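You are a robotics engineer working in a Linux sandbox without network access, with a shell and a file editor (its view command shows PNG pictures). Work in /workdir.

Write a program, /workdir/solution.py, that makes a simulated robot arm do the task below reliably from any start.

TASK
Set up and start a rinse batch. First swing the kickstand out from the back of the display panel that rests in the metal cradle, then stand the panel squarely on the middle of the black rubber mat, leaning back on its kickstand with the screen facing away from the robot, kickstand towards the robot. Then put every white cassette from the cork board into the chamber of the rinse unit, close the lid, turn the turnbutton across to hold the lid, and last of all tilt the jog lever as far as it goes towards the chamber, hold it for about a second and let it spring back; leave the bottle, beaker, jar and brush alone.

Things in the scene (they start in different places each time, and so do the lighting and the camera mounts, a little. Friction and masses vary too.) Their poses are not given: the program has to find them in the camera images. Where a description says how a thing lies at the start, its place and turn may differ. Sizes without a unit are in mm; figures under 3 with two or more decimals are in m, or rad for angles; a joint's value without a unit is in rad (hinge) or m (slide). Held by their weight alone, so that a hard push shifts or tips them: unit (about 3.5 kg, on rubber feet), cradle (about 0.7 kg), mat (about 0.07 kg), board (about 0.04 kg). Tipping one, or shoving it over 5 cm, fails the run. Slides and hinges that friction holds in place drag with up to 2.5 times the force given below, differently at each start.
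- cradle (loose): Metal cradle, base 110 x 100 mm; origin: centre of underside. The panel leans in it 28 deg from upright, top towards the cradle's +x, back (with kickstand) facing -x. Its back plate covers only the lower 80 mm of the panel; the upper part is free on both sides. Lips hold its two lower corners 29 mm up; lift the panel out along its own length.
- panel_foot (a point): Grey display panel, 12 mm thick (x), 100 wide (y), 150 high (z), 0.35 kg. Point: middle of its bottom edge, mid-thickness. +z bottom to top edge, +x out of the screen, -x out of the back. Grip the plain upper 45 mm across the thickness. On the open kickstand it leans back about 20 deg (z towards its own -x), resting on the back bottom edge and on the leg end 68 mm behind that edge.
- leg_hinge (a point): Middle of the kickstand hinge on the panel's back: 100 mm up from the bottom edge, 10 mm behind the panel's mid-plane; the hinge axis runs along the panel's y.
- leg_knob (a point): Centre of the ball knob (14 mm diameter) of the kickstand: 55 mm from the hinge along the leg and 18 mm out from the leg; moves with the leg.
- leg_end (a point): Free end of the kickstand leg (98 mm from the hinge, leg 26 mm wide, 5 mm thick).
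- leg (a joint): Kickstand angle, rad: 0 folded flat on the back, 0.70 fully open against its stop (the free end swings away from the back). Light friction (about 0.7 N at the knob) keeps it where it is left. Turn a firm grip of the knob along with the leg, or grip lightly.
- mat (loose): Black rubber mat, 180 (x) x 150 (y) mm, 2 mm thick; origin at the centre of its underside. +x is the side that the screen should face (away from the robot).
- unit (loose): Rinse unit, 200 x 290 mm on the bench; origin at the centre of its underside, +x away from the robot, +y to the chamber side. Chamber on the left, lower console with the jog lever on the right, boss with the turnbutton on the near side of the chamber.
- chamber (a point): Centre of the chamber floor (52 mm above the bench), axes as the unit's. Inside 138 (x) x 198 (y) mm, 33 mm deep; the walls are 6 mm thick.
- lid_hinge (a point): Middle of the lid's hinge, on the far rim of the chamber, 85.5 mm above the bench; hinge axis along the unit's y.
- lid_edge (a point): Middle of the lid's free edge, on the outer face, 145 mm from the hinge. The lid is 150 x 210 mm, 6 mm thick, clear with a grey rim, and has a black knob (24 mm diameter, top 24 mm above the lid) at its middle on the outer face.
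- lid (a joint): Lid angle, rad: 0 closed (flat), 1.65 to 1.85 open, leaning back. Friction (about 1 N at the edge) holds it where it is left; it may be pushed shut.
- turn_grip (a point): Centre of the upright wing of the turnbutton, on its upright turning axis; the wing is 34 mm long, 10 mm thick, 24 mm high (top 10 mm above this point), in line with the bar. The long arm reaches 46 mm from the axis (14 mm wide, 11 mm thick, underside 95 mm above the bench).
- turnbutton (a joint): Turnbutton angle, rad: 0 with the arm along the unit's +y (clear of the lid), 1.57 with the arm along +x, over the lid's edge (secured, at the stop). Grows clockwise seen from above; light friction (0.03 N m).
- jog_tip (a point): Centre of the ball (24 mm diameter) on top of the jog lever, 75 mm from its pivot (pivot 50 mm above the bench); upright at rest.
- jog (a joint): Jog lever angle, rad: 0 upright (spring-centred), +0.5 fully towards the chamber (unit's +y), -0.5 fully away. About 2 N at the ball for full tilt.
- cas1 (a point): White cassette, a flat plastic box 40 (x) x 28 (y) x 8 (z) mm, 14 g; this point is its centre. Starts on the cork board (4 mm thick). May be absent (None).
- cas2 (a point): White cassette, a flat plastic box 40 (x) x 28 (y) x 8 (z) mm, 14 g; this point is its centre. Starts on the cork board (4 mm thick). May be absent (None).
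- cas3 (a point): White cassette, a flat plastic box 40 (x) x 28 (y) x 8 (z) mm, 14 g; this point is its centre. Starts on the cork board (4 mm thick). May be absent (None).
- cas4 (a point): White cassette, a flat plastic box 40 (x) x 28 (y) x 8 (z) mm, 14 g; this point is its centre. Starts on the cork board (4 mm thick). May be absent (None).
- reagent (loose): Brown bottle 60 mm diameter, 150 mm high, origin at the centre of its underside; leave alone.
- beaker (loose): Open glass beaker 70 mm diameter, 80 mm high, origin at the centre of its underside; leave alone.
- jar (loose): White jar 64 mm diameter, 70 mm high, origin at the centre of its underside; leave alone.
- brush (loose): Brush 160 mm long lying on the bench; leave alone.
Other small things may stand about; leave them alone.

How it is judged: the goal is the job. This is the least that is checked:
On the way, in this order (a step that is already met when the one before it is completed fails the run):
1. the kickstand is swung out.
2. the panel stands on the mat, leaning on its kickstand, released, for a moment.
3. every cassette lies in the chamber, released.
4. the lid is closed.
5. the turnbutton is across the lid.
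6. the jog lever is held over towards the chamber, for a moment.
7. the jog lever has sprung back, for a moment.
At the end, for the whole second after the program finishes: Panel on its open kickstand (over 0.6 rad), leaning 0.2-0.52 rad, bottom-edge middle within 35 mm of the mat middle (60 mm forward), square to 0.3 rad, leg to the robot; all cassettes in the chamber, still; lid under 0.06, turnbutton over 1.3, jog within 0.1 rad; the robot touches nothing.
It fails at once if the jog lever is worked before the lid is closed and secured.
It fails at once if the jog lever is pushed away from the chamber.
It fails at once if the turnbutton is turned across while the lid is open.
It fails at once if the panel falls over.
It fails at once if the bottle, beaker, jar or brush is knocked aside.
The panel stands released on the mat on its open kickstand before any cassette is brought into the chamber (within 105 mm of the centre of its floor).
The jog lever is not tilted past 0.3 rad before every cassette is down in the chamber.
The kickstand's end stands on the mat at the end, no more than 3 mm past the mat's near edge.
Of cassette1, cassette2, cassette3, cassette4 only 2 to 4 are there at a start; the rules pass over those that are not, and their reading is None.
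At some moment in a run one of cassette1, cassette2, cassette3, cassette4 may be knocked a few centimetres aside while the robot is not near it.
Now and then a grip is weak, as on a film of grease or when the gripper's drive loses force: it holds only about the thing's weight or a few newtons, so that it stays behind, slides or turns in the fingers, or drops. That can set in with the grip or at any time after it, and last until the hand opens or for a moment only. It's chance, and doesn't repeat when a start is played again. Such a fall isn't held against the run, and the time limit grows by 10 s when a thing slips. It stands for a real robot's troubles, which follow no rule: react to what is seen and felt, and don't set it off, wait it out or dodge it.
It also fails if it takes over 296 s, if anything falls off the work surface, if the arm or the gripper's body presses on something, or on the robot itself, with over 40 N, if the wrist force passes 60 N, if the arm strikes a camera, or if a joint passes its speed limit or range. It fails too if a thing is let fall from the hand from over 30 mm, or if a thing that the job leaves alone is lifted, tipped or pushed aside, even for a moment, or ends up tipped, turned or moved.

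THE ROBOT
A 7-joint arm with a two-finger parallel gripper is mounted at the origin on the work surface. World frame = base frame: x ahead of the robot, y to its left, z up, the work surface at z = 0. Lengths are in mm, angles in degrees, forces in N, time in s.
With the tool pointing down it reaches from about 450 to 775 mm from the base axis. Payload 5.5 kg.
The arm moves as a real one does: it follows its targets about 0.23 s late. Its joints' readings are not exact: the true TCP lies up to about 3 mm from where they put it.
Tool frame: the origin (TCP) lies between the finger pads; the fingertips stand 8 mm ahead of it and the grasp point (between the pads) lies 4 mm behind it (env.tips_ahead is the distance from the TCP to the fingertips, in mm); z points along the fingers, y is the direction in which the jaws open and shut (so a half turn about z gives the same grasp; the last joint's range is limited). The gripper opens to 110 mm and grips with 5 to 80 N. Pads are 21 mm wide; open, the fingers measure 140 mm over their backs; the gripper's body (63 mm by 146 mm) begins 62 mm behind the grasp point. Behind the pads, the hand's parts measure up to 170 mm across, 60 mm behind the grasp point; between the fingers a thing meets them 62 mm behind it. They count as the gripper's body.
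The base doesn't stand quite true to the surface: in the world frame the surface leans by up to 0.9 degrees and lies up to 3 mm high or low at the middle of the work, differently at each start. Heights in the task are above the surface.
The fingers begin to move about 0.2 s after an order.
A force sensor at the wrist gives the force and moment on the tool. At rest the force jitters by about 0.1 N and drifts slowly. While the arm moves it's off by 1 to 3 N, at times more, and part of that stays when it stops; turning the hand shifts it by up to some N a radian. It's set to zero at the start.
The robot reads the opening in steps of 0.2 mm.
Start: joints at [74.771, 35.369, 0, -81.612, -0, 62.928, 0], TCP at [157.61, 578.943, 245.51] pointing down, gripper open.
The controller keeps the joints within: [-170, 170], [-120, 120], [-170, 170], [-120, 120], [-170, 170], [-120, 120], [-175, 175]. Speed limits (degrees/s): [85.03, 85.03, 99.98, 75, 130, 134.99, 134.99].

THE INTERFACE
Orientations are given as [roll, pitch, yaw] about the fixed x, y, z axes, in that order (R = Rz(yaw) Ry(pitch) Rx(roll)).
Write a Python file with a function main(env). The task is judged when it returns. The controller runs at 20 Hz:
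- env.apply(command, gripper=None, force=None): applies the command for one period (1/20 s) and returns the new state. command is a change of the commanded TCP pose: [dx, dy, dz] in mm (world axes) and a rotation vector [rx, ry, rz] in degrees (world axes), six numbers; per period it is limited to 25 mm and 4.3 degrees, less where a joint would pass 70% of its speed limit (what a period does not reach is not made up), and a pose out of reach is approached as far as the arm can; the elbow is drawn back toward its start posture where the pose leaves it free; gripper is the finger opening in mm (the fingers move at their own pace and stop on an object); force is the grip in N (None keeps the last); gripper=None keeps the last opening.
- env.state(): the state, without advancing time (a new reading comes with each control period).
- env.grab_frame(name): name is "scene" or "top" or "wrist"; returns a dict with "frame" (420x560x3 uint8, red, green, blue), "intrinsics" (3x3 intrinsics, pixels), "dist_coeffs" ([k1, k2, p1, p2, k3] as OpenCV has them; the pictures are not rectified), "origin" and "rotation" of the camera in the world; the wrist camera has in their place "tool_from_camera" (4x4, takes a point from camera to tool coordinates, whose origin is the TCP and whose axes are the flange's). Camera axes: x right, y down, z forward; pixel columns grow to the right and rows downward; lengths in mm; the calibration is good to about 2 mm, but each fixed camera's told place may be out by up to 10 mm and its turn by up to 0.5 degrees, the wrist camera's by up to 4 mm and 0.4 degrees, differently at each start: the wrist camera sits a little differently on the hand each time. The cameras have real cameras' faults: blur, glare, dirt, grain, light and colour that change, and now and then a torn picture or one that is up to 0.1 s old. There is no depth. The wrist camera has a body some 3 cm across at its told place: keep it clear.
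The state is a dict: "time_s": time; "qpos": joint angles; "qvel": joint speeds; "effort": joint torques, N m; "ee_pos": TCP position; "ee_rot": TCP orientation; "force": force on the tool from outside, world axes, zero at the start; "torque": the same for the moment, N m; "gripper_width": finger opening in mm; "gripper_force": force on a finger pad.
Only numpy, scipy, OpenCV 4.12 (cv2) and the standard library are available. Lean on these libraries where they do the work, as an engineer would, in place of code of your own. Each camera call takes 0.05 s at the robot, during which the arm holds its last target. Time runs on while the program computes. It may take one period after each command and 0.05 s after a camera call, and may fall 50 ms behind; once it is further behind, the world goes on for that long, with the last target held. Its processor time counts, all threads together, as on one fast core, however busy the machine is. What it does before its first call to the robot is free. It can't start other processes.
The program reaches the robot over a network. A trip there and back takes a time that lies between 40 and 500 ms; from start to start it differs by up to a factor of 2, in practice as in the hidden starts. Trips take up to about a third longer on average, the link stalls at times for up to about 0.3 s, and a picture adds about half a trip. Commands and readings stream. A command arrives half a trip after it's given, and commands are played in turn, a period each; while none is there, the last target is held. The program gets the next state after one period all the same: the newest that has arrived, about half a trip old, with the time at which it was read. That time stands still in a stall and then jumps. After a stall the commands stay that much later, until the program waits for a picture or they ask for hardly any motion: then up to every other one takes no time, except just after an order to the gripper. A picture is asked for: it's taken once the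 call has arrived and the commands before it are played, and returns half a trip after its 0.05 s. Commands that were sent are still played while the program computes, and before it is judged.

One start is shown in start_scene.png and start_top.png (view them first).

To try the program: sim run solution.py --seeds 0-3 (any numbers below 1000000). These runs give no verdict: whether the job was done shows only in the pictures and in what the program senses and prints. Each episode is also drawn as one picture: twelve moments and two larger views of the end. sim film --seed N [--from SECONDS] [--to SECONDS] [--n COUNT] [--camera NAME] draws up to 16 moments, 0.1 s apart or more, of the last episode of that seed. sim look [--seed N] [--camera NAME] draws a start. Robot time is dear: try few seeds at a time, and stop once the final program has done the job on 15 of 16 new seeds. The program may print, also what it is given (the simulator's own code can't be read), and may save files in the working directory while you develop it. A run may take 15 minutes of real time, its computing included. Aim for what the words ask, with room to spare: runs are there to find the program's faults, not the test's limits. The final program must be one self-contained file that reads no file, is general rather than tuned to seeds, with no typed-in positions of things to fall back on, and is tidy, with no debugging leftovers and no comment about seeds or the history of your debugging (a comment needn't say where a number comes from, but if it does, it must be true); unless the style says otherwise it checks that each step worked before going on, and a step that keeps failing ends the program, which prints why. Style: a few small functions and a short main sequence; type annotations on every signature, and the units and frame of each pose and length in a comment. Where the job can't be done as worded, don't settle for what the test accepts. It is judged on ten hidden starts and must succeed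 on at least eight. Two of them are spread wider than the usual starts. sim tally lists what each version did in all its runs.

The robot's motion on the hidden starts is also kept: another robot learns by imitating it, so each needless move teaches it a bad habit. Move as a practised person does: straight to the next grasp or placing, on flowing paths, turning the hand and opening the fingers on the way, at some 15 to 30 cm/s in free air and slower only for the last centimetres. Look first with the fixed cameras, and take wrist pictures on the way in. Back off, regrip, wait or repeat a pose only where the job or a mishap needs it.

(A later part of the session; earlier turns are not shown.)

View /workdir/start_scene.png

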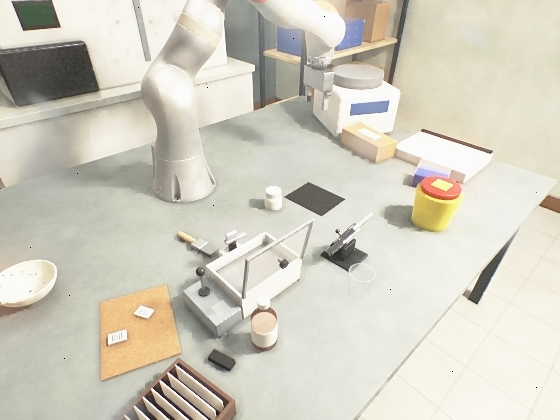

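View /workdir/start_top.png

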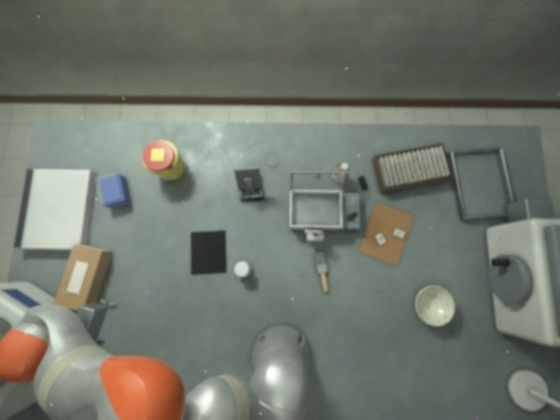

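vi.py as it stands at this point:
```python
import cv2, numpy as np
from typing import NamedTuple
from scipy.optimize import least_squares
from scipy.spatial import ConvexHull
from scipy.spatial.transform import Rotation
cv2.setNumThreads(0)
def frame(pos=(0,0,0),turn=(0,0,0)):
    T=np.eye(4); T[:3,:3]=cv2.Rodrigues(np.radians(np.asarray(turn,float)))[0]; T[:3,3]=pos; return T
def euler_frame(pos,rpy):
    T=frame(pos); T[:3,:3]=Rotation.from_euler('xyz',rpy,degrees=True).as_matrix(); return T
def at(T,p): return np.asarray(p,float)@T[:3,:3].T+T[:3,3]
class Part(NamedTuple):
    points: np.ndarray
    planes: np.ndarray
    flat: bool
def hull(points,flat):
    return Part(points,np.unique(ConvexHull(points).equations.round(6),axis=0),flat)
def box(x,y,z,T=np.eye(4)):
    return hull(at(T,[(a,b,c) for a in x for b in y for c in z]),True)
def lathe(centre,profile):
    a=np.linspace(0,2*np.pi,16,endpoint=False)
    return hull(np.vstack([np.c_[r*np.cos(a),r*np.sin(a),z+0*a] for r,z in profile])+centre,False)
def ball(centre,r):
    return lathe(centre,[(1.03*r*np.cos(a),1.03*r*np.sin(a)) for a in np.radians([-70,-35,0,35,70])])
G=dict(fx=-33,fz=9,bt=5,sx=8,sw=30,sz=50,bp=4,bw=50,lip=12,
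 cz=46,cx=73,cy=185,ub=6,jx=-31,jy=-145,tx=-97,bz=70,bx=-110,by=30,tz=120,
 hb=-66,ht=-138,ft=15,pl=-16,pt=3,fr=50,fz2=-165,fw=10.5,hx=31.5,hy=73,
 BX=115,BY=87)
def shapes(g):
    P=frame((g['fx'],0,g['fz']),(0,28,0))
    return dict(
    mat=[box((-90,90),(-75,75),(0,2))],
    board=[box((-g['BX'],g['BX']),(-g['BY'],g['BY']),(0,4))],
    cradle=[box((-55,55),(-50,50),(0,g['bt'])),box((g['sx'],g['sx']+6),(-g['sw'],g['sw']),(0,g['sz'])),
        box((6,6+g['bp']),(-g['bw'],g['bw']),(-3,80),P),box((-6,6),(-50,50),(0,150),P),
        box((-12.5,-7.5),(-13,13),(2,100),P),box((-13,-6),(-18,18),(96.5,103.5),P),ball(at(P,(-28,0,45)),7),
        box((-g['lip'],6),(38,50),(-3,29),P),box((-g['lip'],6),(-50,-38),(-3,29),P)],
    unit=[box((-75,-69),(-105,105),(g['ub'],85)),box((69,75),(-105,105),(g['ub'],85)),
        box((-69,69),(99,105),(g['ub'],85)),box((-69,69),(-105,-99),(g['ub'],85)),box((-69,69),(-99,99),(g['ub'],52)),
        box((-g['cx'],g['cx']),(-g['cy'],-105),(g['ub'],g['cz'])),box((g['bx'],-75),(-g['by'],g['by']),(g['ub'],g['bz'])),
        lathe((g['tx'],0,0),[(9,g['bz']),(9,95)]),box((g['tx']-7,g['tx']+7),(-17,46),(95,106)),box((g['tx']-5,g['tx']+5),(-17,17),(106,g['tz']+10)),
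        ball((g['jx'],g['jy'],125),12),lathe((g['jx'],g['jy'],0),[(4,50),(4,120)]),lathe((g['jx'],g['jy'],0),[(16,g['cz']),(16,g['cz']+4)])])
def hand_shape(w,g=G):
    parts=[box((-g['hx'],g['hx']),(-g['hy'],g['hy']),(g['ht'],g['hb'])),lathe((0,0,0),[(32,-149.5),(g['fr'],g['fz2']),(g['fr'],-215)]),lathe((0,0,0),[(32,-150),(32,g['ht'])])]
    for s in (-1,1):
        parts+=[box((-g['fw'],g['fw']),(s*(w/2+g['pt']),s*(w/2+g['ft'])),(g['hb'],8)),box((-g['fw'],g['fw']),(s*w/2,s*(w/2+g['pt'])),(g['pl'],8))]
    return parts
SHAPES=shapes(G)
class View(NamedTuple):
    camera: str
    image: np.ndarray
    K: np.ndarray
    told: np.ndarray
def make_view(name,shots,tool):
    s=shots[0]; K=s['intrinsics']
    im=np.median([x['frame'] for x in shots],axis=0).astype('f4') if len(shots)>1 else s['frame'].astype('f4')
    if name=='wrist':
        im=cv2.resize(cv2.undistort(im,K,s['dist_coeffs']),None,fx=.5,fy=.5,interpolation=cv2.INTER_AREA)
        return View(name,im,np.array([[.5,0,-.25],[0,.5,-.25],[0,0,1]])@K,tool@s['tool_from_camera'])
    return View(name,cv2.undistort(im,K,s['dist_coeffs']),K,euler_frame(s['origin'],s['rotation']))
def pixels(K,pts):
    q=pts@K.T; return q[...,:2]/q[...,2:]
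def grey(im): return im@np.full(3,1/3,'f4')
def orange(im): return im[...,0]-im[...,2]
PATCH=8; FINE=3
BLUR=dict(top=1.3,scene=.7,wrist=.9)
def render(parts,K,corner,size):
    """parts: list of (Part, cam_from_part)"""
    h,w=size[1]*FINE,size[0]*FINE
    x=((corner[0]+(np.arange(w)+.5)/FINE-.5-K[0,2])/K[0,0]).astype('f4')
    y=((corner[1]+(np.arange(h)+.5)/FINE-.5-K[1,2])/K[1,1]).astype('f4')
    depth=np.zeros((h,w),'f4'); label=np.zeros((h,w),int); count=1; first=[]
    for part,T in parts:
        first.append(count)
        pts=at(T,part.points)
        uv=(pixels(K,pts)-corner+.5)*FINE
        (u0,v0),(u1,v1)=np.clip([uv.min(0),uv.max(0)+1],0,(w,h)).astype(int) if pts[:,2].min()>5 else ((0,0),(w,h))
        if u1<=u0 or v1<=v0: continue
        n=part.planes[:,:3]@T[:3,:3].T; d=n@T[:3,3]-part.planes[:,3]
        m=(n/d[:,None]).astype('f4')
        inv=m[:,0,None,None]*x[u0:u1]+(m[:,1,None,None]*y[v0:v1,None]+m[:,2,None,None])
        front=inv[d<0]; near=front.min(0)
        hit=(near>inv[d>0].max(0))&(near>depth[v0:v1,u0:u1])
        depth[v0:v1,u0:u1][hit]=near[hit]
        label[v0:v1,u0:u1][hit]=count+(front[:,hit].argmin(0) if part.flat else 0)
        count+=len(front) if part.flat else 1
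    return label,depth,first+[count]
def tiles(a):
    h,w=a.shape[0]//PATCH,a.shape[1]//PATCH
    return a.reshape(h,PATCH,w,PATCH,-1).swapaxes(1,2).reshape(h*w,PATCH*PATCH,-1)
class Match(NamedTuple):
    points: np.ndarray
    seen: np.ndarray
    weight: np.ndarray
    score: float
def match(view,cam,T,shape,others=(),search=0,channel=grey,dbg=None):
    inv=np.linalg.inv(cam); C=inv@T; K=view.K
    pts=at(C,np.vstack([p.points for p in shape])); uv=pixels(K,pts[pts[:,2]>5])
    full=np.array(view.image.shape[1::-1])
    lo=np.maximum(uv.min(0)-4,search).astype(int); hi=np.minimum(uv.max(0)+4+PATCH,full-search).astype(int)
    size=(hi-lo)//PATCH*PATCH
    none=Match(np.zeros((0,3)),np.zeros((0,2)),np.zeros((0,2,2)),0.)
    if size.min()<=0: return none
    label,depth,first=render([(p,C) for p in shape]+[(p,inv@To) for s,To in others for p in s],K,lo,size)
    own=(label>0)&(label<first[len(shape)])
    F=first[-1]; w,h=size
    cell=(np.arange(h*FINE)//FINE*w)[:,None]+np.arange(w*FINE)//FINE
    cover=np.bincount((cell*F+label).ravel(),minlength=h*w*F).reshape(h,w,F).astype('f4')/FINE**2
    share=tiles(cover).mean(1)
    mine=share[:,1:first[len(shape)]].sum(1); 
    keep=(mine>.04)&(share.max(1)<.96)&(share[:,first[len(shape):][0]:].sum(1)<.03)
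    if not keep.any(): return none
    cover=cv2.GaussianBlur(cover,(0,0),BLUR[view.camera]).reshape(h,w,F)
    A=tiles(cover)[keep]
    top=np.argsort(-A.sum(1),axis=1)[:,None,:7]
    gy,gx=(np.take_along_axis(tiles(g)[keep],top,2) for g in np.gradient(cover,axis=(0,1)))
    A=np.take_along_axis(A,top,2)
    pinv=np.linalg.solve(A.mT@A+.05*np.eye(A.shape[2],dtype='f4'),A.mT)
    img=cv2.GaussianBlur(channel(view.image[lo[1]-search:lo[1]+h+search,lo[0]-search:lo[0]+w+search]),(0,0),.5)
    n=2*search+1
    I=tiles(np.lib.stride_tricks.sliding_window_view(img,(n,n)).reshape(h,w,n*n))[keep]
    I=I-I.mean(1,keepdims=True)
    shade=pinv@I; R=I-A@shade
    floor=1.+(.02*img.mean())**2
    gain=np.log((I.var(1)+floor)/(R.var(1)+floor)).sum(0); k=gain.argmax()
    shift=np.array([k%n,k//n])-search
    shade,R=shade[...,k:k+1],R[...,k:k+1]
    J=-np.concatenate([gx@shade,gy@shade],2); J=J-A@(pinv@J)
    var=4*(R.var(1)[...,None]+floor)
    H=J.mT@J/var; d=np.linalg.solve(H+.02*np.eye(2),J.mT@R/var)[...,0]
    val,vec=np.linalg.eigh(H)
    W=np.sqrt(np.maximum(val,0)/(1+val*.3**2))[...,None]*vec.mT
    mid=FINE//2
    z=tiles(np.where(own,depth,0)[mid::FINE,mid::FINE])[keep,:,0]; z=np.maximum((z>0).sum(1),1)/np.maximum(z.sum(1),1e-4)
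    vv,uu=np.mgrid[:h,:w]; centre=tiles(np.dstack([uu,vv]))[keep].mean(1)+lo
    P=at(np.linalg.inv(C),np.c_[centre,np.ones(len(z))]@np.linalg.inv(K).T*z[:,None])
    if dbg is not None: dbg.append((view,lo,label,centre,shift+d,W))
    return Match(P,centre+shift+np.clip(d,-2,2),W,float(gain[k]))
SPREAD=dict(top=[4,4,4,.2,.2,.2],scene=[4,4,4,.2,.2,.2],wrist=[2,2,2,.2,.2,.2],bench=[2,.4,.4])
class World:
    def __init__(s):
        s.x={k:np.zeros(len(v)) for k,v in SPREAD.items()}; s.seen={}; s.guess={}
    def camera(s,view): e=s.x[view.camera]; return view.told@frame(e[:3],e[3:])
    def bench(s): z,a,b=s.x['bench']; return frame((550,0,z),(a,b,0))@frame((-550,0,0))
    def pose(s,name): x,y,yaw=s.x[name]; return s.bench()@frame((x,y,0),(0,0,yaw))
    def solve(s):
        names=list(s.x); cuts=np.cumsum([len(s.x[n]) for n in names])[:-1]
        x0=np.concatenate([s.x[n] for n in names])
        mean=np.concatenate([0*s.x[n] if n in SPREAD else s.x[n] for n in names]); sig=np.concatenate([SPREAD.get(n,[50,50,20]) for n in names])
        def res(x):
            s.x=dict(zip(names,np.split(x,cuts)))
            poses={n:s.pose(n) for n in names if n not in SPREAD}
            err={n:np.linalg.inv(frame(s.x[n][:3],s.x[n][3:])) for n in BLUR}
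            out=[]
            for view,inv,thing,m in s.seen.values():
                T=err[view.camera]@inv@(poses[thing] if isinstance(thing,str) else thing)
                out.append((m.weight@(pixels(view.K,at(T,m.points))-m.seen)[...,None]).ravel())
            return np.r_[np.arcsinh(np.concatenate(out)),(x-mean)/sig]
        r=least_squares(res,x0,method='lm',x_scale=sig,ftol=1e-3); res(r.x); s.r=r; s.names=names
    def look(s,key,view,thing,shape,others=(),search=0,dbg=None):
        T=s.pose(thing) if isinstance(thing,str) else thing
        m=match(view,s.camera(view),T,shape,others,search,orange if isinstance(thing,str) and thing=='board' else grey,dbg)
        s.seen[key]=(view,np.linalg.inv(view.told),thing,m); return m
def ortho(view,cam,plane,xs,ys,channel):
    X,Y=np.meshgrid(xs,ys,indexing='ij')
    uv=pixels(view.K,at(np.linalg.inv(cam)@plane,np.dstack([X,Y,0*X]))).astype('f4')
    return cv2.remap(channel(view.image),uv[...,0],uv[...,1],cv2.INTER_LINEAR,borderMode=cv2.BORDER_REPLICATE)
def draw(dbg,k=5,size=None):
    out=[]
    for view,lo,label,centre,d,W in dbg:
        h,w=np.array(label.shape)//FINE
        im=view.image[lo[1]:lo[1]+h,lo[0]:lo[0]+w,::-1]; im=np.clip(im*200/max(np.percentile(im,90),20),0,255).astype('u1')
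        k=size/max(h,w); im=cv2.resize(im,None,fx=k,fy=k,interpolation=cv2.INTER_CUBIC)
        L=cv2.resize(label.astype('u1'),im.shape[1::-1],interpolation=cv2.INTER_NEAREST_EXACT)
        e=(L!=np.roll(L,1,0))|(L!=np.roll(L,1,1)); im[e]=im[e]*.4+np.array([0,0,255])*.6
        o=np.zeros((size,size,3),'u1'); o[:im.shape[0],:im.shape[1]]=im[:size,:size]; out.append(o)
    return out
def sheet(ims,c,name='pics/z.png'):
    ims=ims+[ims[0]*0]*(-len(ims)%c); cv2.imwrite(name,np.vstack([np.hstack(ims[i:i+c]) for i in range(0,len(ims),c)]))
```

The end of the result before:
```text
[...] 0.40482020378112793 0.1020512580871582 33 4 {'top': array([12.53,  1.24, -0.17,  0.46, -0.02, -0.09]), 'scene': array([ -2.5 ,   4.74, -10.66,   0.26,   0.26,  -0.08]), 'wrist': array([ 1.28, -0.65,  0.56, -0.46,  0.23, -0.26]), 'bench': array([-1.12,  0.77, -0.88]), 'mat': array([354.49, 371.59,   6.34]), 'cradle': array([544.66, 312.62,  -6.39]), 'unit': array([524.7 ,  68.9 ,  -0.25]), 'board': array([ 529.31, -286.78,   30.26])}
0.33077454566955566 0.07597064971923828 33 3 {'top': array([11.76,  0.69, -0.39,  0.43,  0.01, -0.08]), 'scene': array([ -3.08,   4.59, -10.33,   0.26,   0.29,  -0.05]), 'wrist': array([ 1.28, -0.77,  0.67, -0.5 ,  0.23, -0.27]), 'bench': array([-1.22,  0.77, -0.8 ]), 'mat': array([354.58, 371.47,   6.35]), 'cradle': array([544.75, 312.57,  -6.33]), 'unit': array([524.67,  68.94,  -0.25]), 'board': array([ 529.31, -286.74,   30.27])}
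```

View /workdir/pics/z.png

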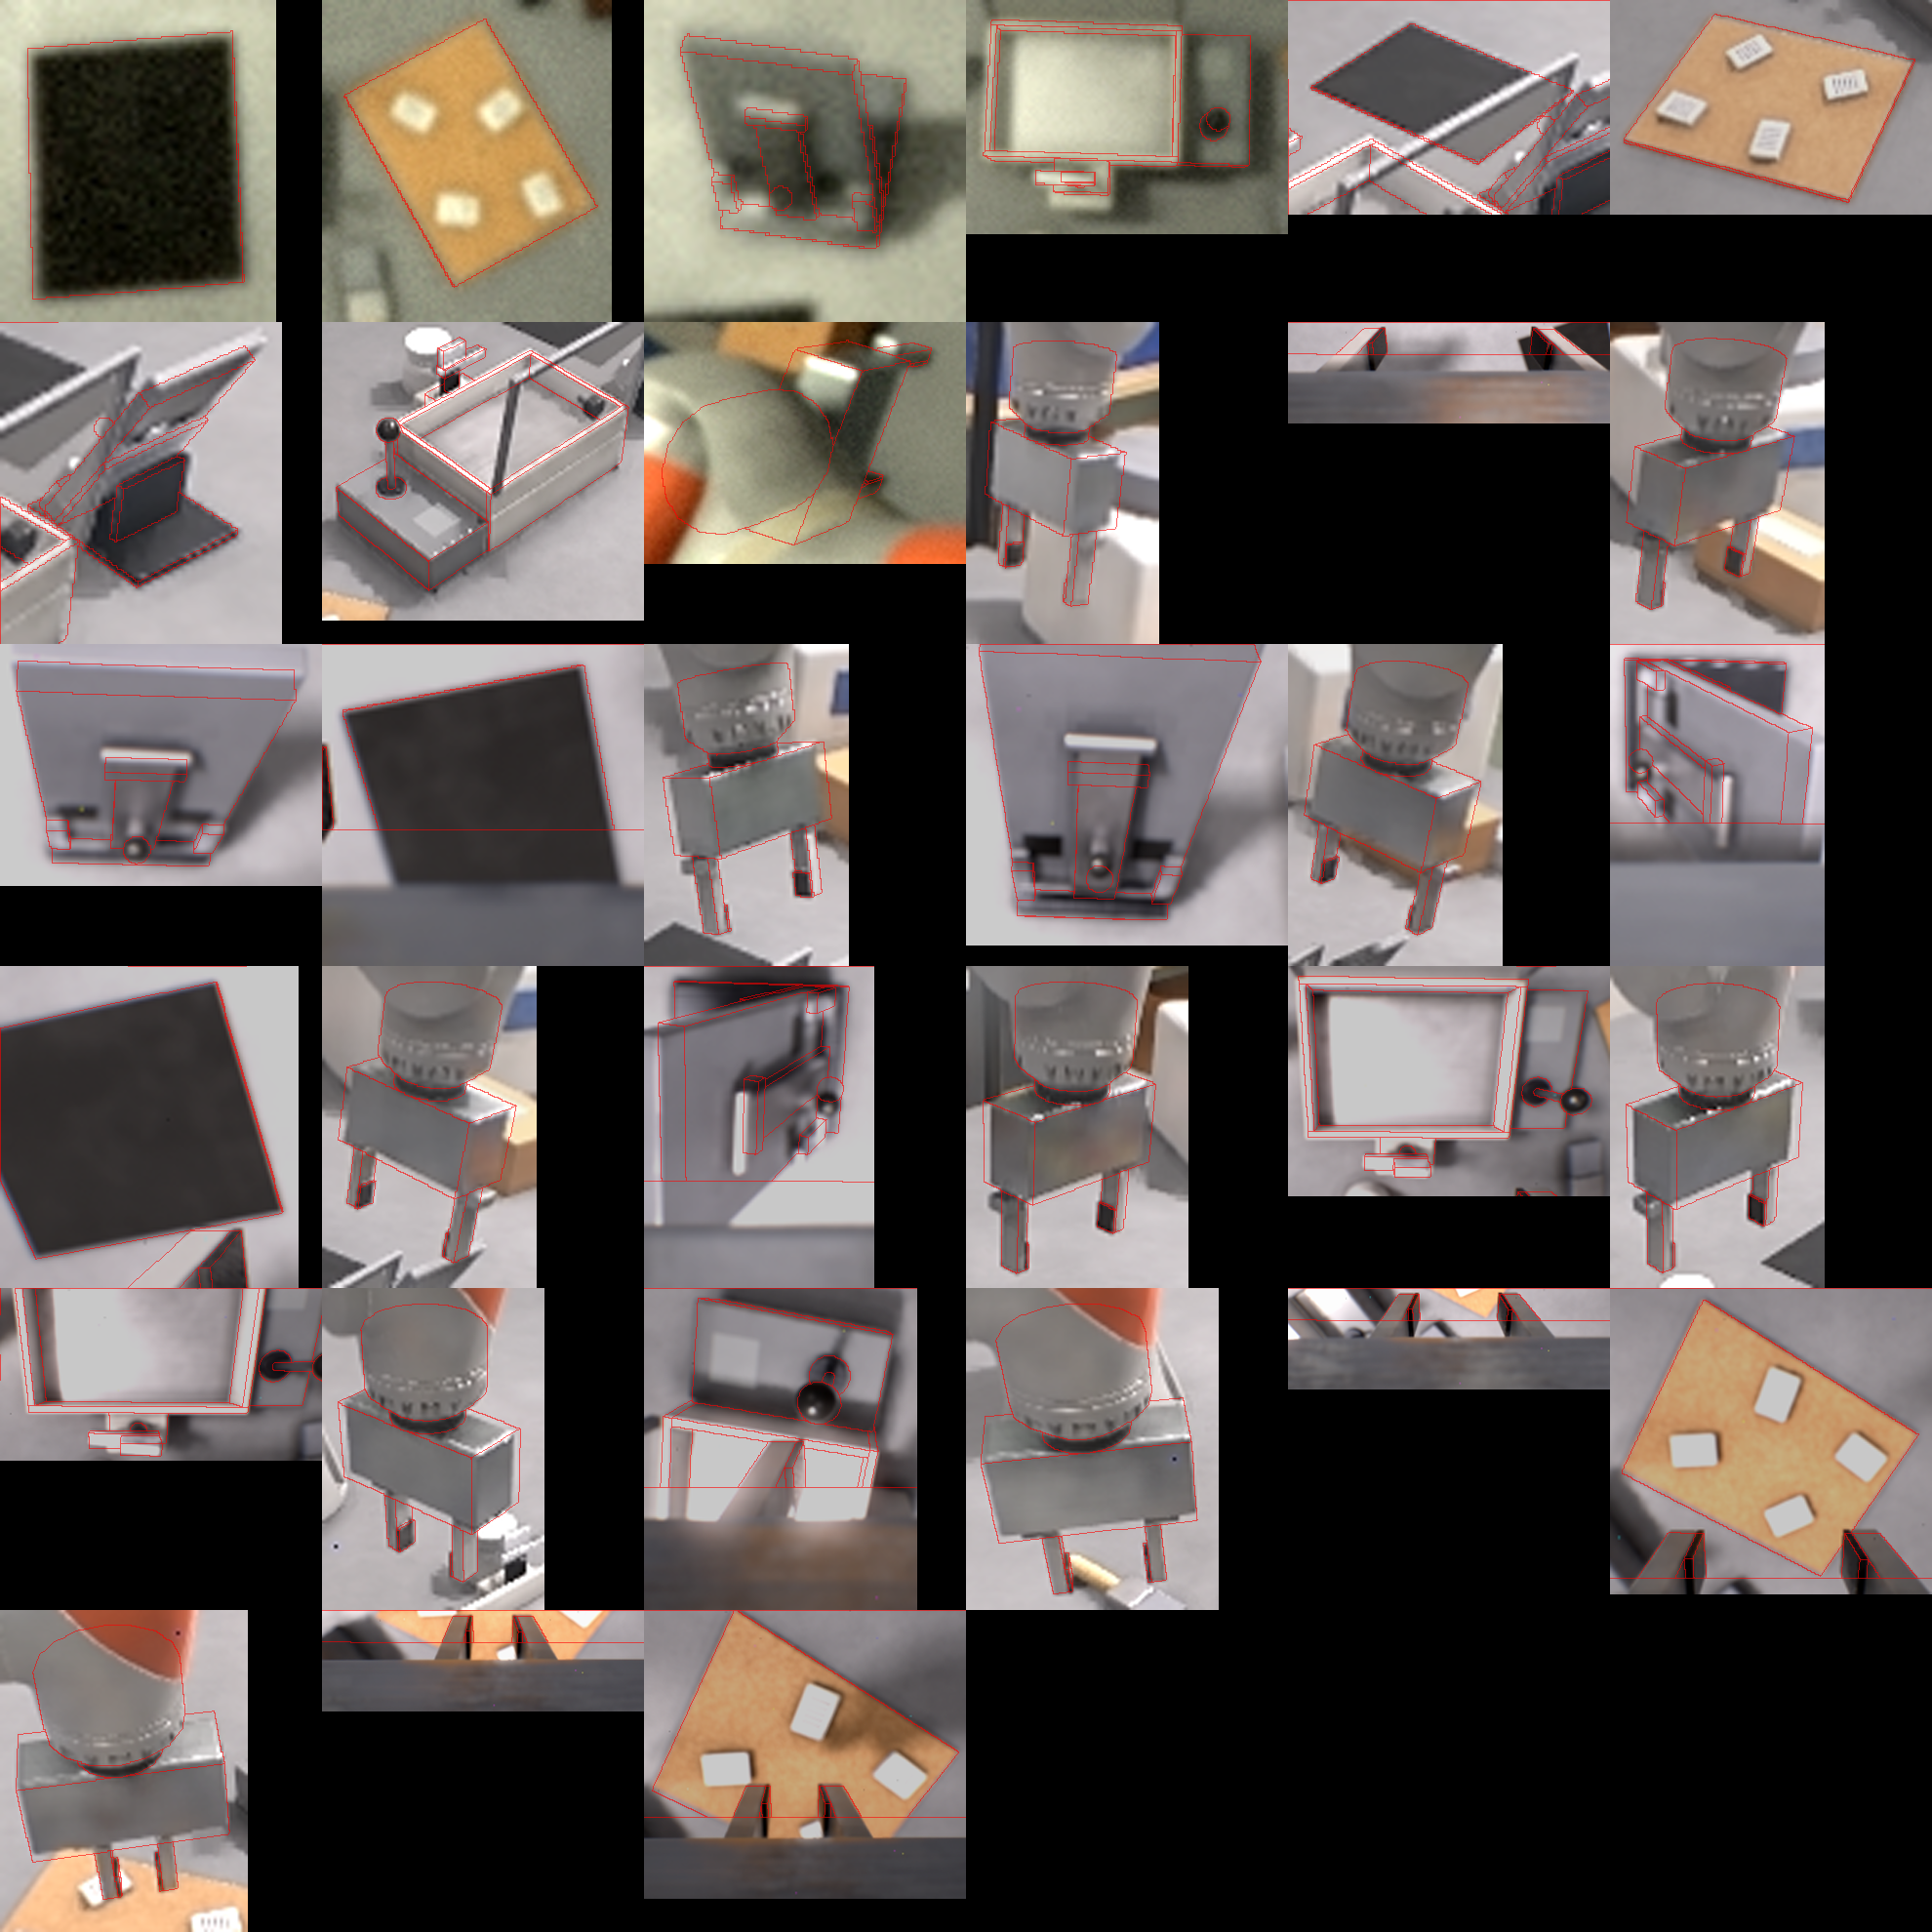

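```bash
cd /workdir; (cat mo.py; sed '/a.go(\[bx,by,300/,$d' ex2.py; echo "CFG=(465,305,0,555,15,405,-315,0,0);OUT='d/e6.pkl'") > t.py; sim run t.py --seeds 6 | head -3
(cat mo.py; sed '/a.go(\[bx,by,300/,$d' ex2.py; echo "CFG=(650,240,-12,585,-30,470,-415,0,0);OUT='d/e27.pkl'") > t.py; sim run t.py --seeds 27 | head -3
cat >> vi.py <<'E'
GRID=4.
def bench_map(w,view,height,channel):
    xs,ys=np.arange(100,900,GRID),np.arange(-750,750,GRID)
    return ortho(view,w.camera(view),w.bench()@frame((0,0,height)),xs,ys,channel),xs,ys
def find_flat(w,view,height,channel,pattern,size,yaws):
    im,xs,ys=bench_map(w,view,height,channel)
    n=int(size/GRID); X,Y=np.mgrid[-n:n+1,-n:n+1]*GRID
    r=np.hypot(xs[n:-n,None],ys[n:-n]); ok=(r>380)&(r<800)
    best=(-1e9,)
    for yaw in yaws:
        c,s=np.cos(np.radians(yaw)),np.sin(np.radians(yaw))
        t=cv2.GaussianBlur(pattern(c*X+s*Y,c*Y-s*X).astype('f4'),(0,0),1)
        sc=np.where(ok,cv2.matchTemplate(im,t,cv2.TM_CCORR),-1e9); i,j=np.unravel_index(sc.argmax(),sc.shape)
        best=max(best,(sc[i,j],xs[i+n],ys[j+n],yaw))
    return np.array(best[1:],float)
def band(x,y,hx,hy,a,b):
    d=np.maximum(abs(x)-hx,abs(y)-hy); m=(d>=a)&(d<b); return m/m.sum()
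def loggrey(im): return np.log(grey(im)+12)
def tint(im): return orange(im)/(grey(im)+10)
def coarse(w,V):
    t=V['top']
    w.x['mat']=find_flat(w,t,2,loggrey,lambda x,y:band(x,y,90,75,4,20)-band(x,y,90,75,-60,-4),130,range(-40,41,8))
    w.x['board']=find_flat(w,t,4,tint,lambda x,y:band(x,y,115,87,-30,-4)-band(x,y,115,87,4,20),160,range(-90,90,10))
    w.x['unit']=find_flat(w,t,85,loggrey,lambda x,y:band(x,y,72,102,-4,4)-.5*band(x,y,72,102,7,15)-.5*band(x,y,72,102,-15,-7),140,range(-30,31,3))
E
cat > f2.py <<'E'
from vi import *
import pickle,time
np.set_printoptions(precision=1,suppress=True,linewidth=200)
for s in range(32):
    d=pickle.load(open(f'd/s{s}.pkl','rb')); w=World()
    V={n:make_view(n,[d[n]]+[dict(frame=f) for k,f in d['more'] if k==n][:2],None) for n in ('top','scene')}
    t=time.time();coarse(w,V); print(s,round(time.time()-t,2),w.x['mat'],w.x['board'],w.x['unit'])
E
OMP_NUM_THREADS=1 python3 f2.py
```

```text
seed 6: ran (27.31 s)
  peaks (forces smoothed over 0.04 s; joint_speed as a share of its limit): {'wrist_N': 1.71, 'joint_speed': 0.51}
  printed:
seed 27: ran (27.76 s)
  peaks (forces smoothed over 0.04 s; joint_speed as a share of its limit): {'wrist_N': 1.46, 'joint_speed': 0.53}
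  printed:
0 0.06 [532. 506.   0.] [ 408. -310.   10.] [568.  38.  -6.]
1 0.06 [480. 470.   8.] [ 460. -294.    0.] [516.  14.   6.]
2 0.06 [348. 270.   0.] [ 436. -378.  -30.] [612. -70.  -6.]
3 0.06 [504. 282.   8.] [ 444. -402.  -30.] [548. -86.   0.]
4 0.06 [492. 394.   8.] [ 524. -290.  -10.] [600.   2.  -6.]
5 0.06 [664. 206.   0.] [ 468. -438.   10.] [600. -26.  -3.]
6 0.06 [648. 270.  16.] [ 404. -314.   10.] [580.  50.  -3.]
7 0.06 [324. 302.   0.] [ 508. -302.  -20.] [592.  42.  -6.]
8 0.06 [588. 262.   0.] [ 440. -430.  -10.] [516. -98.   3.]
9 0.06 [632. 278.   0.] [ 536. -378.    0.] [624. -14.   3.]
10 0.06 [452. 306.   8.] [ 456. -354.    0.] [552.  -6.  -6.]
11 0.06 [488. 170.   8.] [ 376. -350.   20.] [576. -46.  -6.]
12 0.06 [344. 290.   8.] [ 428. -362.   10.] [600. -54.  -6.]
13 0.06 [476. 494.  16.] [ 424. -434.  -30.] [ 560. -118.   -3.]
14 0.06 [596. 314.   0.] [ 488. -314.   10.] [568.  34.   6.]
15 0.06 [512. 234.  16.] [ 404. -394.  -20.] [576. -70.  -6.]
16 0.05 [480. 306.  16.] [ 480. -454.   10.] [ 552. -130.    0.]
17 0.06 [636. 282.   8.] [ 432. -350.  -10.] [568.  34.  -3.]
18 0.05 [484. 222.  16.] [ 448. -290.    0.] [588.  22.  -6.]
19 0.08 [516. 226.   8.] [ 580. -310.   10.] [544.  18.  -6.]
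20 0.08 [648. 270.   0.] [ 504. -314.   10.] [576.  26.   0.]
21 0.06 [636. 194.  16.] [ 444. -430.  -30.] [584. -78.  -6.]
22 0.05 [632. 286.   0.] [ 512. -282.   20.] [532.  78.   0.]
23 0.05 [368. 410.   8.] [ 436. -234.  -10.] [388. 358.   6.]
24 0.05 [344. 382.   8.] [ 520. -274.   30.] [512.  82.   0.]
25 0.06 [352. 410.  16.] [ 408. -358.  -30.] [548. -74.   0.]
26 0.06 [588. 114.   8.] [ 432. -418.  -30.] [ 564. -106.    3.]
27 0.06 [492. 466.   0.] [ 472. -406.   20.] [592.   2.  -3.]
28 0.06 [500. 410.  16.] [ 508. -358.   10.] [528. -10.  -6.]
29 0.06 [396. 422.  16.] [ 412. -398.  -20.] [516. -58.  -3.]
30 0.06 [540. 142.   8.] [ 412. -334.  -10.] [584. -50.   0.]
31 0.06 [352. 398.  24.] [ 444. -366.   20.] [596. -26.   0.]
```

```bash
cd /workdir; python3 - <<'E'
s=open('vi.py').read()
s=s.replace("find_flat(w,t,85,loggrey,lambda x,y:band(x,y,72,102,-4,4)-.5*band(x,y,72,102,7,15)-.5*band(x,y,72,102,-15,-7)","find_flat(w,t,85,ridges,lambda x,y:band(x,y,72,102,-4,4)-band(x,y,72,102,-30,-10)")
s=s.replace("def tint(","def ridges(im): return np.minimum(cv2.morphologyEx(loggrey(im),cv2.MORPH_TOPHAT,np.ones((5,5))),.2)\ndef tint(")
s=s.replace("def grey(im): return im@np.full(3,1/3,'f4')","def grey(im): return im@np.full(3,1/3,'f4')\nGAMMA=dict(top=2.,scene=1.,wrist=2.)")
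s=s.replace("    n=2*search+1\n","    if channel is grey: mu=img.mean()+5; gm=GAMMA[view.camera]; img=(img/mu)**gm*mu/gm\n    n=2*search+1\n")
s=s.replace("fx=-33,fz=9","fx=-29,fz=14").replace("hb=-66,ht=-138","hb=-72,ht=-138")
open('vi.py','w').write(s)
E
OMP_NUM_THREADS=1 python3 f2.py | awk '{print $1,$(NF-2),$(NF-1),$NF}' | tr '\n' ';'
cat > f1.py <<'E'
from vi import *
import vi,pickle,time,sys
np.set_printoptions(precision=2,suppress=True,linewidth=200)
def load(seed,cr):
  log,pics=pickle.load(open(f'd/e{seed}.pkl','rb'))
  w=World(); jobs=[]
  for i,p in enumerate(pics[:10]):
    tool=euler_frame(p['state']['ee_pos'],p['state']['ee_rot']); wd=p['state']['gripper_width']
    V={n:make_view(n,[p[n]],tool) for n in BLUR}
    if i==0:
        coarse(w,V); w.x['cradle']=np.array(cr,float)
        for c in ('top','scene'):
            for t in SHAPES: jobs.append(((i,c,t),V[c],t,tool,wd))
    jobs.append(((i,'scene','hand'),V['scene'],'hand',tool,wd))
    if i in (0,1,8,9): jobs.append(((i,'wrist','hand'),V['wrist'],'hand',tool,wd))
    for t in {1:['cradle','mat'],2:['cradle'],3:['cradle','mat'],4:['cradle'],5:['unit'],6:['unit'],7:['unit'],8:['board'],9:['board']}.get(i,[]): jobs.append(((i,'wrist',t),V['wrist'],t,tool,wd))
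  return w,jobs
def one(w,job,search,g,S,dbg=None):
    key,v,t,tool,wd=job
    hs=hand_shape(wd,g)
    if v.camera=='wrist': hs=hs[:1]+hs[3:]
    if t=='hand': return w.look(key,v,tool,hs,(),search,dbg)
    oth=[(hs,tool)] if v.camera=='wrist' else [(S[o],w.pose(o)) for o in ('unit','cradle') if o!=t and t in('mat','cradle')]
    return w.look(key,v,t,S[t],oth,search,dbg)
def fit(w,jobs,ss,g):
  S=shapes(g)
  for search in ss:
    dbg=[]
    for j in jobs: one(w,j,search,g,S,dbg=dbg)
    w.solve()
  return dbg
CR={24:(547,312,-6),6:(465,305,0),27:(650,240,-12)}
if __name__=='__main__':
  D=[load(s,c) for s,c in CR.items()]; g=dict(G)
  for w,j in D: fit(w,j,(9,5,2,1,0),g)
  groups=dict(cradle='fx fz bt sx sw sz bp bw lip',unit='cz cx cy ub jx jy tx bz bx by tz',hand='hb ht ft pl pt fr fz2 fw hx hy',board='BX BY')
  for step in (2,1,1,.5,.5):
    for t,ks in groups.items():
      def sc(g):
        S=shapes(g); return sum(one(w,j,0,g,S).score for w,J in D for j in J if j[2]==t)
      b=sc(g)
      for k in ks.split():
        for sg in (1,-1):
          moved=False
          while True:
            h=dict(g);h[k]+=sg*step; v=sc(h)
            if v>b and h['pt']>1 and h['bt']>1 and h['bp']>1: g,b,moved=h,v,True
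            else: break
          if moved: break
    print(g,flush=True)
    for w,j in D: fit(w,j,(1,0,0),g)
  for i,(w,j) in enumerate(D): print(w.x); sheet(draw(fit(w,j,(0,),g),size=320),6,f'pics/z{i}.png')
E
time OMP_NUM_THREADS=1 python3 f1.py
```

View /workdir/pics/z1.png

```text
0 [568. 38. -6.];1 [520. 14. 6.];2 [612. -70. -6.];3 [548. -86. 0.];4 [596. 2. -6.];5 [600. -22. -3.];6 [580. 50. -3.];7 [592. 42. -3.];8 [516. -98. 3.];9 [624. -14. 3.];10 [552. -2. -6.];11 [576. -46. -6.];12 [600. -54. -3.];13 560. -118. -3.];14 [568. 34. 6.];15 [576. -66. -6.];16 552. -134. -3.];17 [568. 38. -3.];18 [588. 18. -6.];19 [544. 18. -6.];20 [576. 26. 0.];21 [584. -78. -6.];22 [532. 78. 0.];23 [604. 46. -6.];24 [512. 82. 0.];25 [548. -70. 0.];26 564. -106. 3.];27 [592. 2. -3.];28 [528. -10. -6.];29 [516. -58. -3.];30 [584. -50. 0.];31 [596. -26. 0.];
Traceback (most recent call last):
  File "/workdir/f1.py", line 46, in <module>
    h=dict(g);h[k]+=sg*step; v=sc(h)
                               ~~^^^
  File "/workdir/f1.py", line 40, in sc
    S=shapes(g); return sum(one(w,j,0,g,S).score for w,J in D for j in J if j[2]==t)
  File "/workdir/vi.py", line 35, in shapes
    box((6,6+g['bp']),(-g['bw'],g['bw']),(-3,80),P),box((-6,6),(-50,50),(0,150),P),
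    ~~~^^^^^^^^^^^^^^^^^^^^^^^^^^^^^^^^^^^^^^^^^^^^
  File "/workdir/vi.py", line 19, in box
    return hull(at(T,[(a,b,c) for a in x for b in y for c in z]),True)
  File "/workdir/vi.py", line 17, in hull
    return Part(points,np.unique(ConvexHull(points).equations.round(6),axis=0),flat)
                                 ~~~~~~~~~~^^^^^^^^
  File "scipy/spatial/_qhull.pyx", line 2492, in scipy.spatial._qhull.ConvexHull.__init__
  File "scipy/spatial/_qhull.pyx", line 356, in scipy.spatial._qhull._Qhull.__init__
scipy.spatial._qhull.QhullError: QH6154 Qhull precision error: Initial simplex is flat (facet 1 is coplanar with the interior point)

While executing:  | qhull i Qt
Options selected for Qhull 2020.2.r 2020/08/31:
  run-id 752112966  incidence  Qtriangulate  _pre-merge  _zero-centrum
  _max-width 1e+02  Error-roundoff 1.2e-13  _one-merge 8.1e-13
  _near-inside 4.1e-12  Visible-distance 2.3e-13  U-max-coplanar 2.3e-13
  Width-outside 4.7e-13  _wide-facet 1.4e-12  _maxoutside 9.3e-13

The input to qhull appears to be less than 3 dimensional, or a
computation has overflowed.

Qhull could not construct a clearly convex simplex from points:
- p3(v4):    14    50    84
- p2(v3):   -25    50    11
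- p1(v2):    14   -50    84
- p0(v1):   -25   -50    11

The center point is coplanar with a facet, or a vertex is coplanar
with a neighboring facet.  The maximum round off error for
computing distances is 1.2e-13.  The center point, facets and distances
to the center point are as follows:

center point   -5.628        0    47.18

facet p2 p1 p0 distance= 7.1e-15
facet p3 p1 p0 distance=    0
facet p3 p2 p0 distance=    0
facet p3 p2 p1 distance=    0

These points either have a maximum or minimum x-coordinate, or
they maximize the determinant for k coordinates.  Trial points
are first selected from points that maximize a coordinate.

The min and max coordinates for each dimension are:
  0:    -25.11     13.86  difference= 38.97
  1:       -50        50  difference=  100
  2:     10.53     83.82  difference= 73.28

If the input should be full dimensional, you have several options that
may determine an initial simplex:
  - use 'QJ'  to joggle the input and make it full dimensional
  - use 'QbB' to scale the points to the unit cube
  - use 'QR0' to randomly rotate the input for different maximum points
  - use 'Qs'  to search all points for the initial simplex
  - use 'En'  to specify a maximum roundoff error less than 1.2e-13.
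  - trace execution with 'T3' to see the determinant for each point.

If the input is lower dimensional:
  - use 'QJ' to joggle the input and make it full dimensional
  - use 'Qbk:0Bk:0' to delete coordinate k from the input.  You should
    pick the coordinate with the least range.  The hull will have the
    correct topology.
  - determine the flat containing the points, rotate the points
    into a coordinate plane, and delete the other coordinates.
  - add one or more points to make the input full dimensional.


real	0m15.501s
user	0m14.764s
sys	0m0.729s
```

```text
The path /workdir/pics/z1.png does not exist. Please provide a valid path.
```

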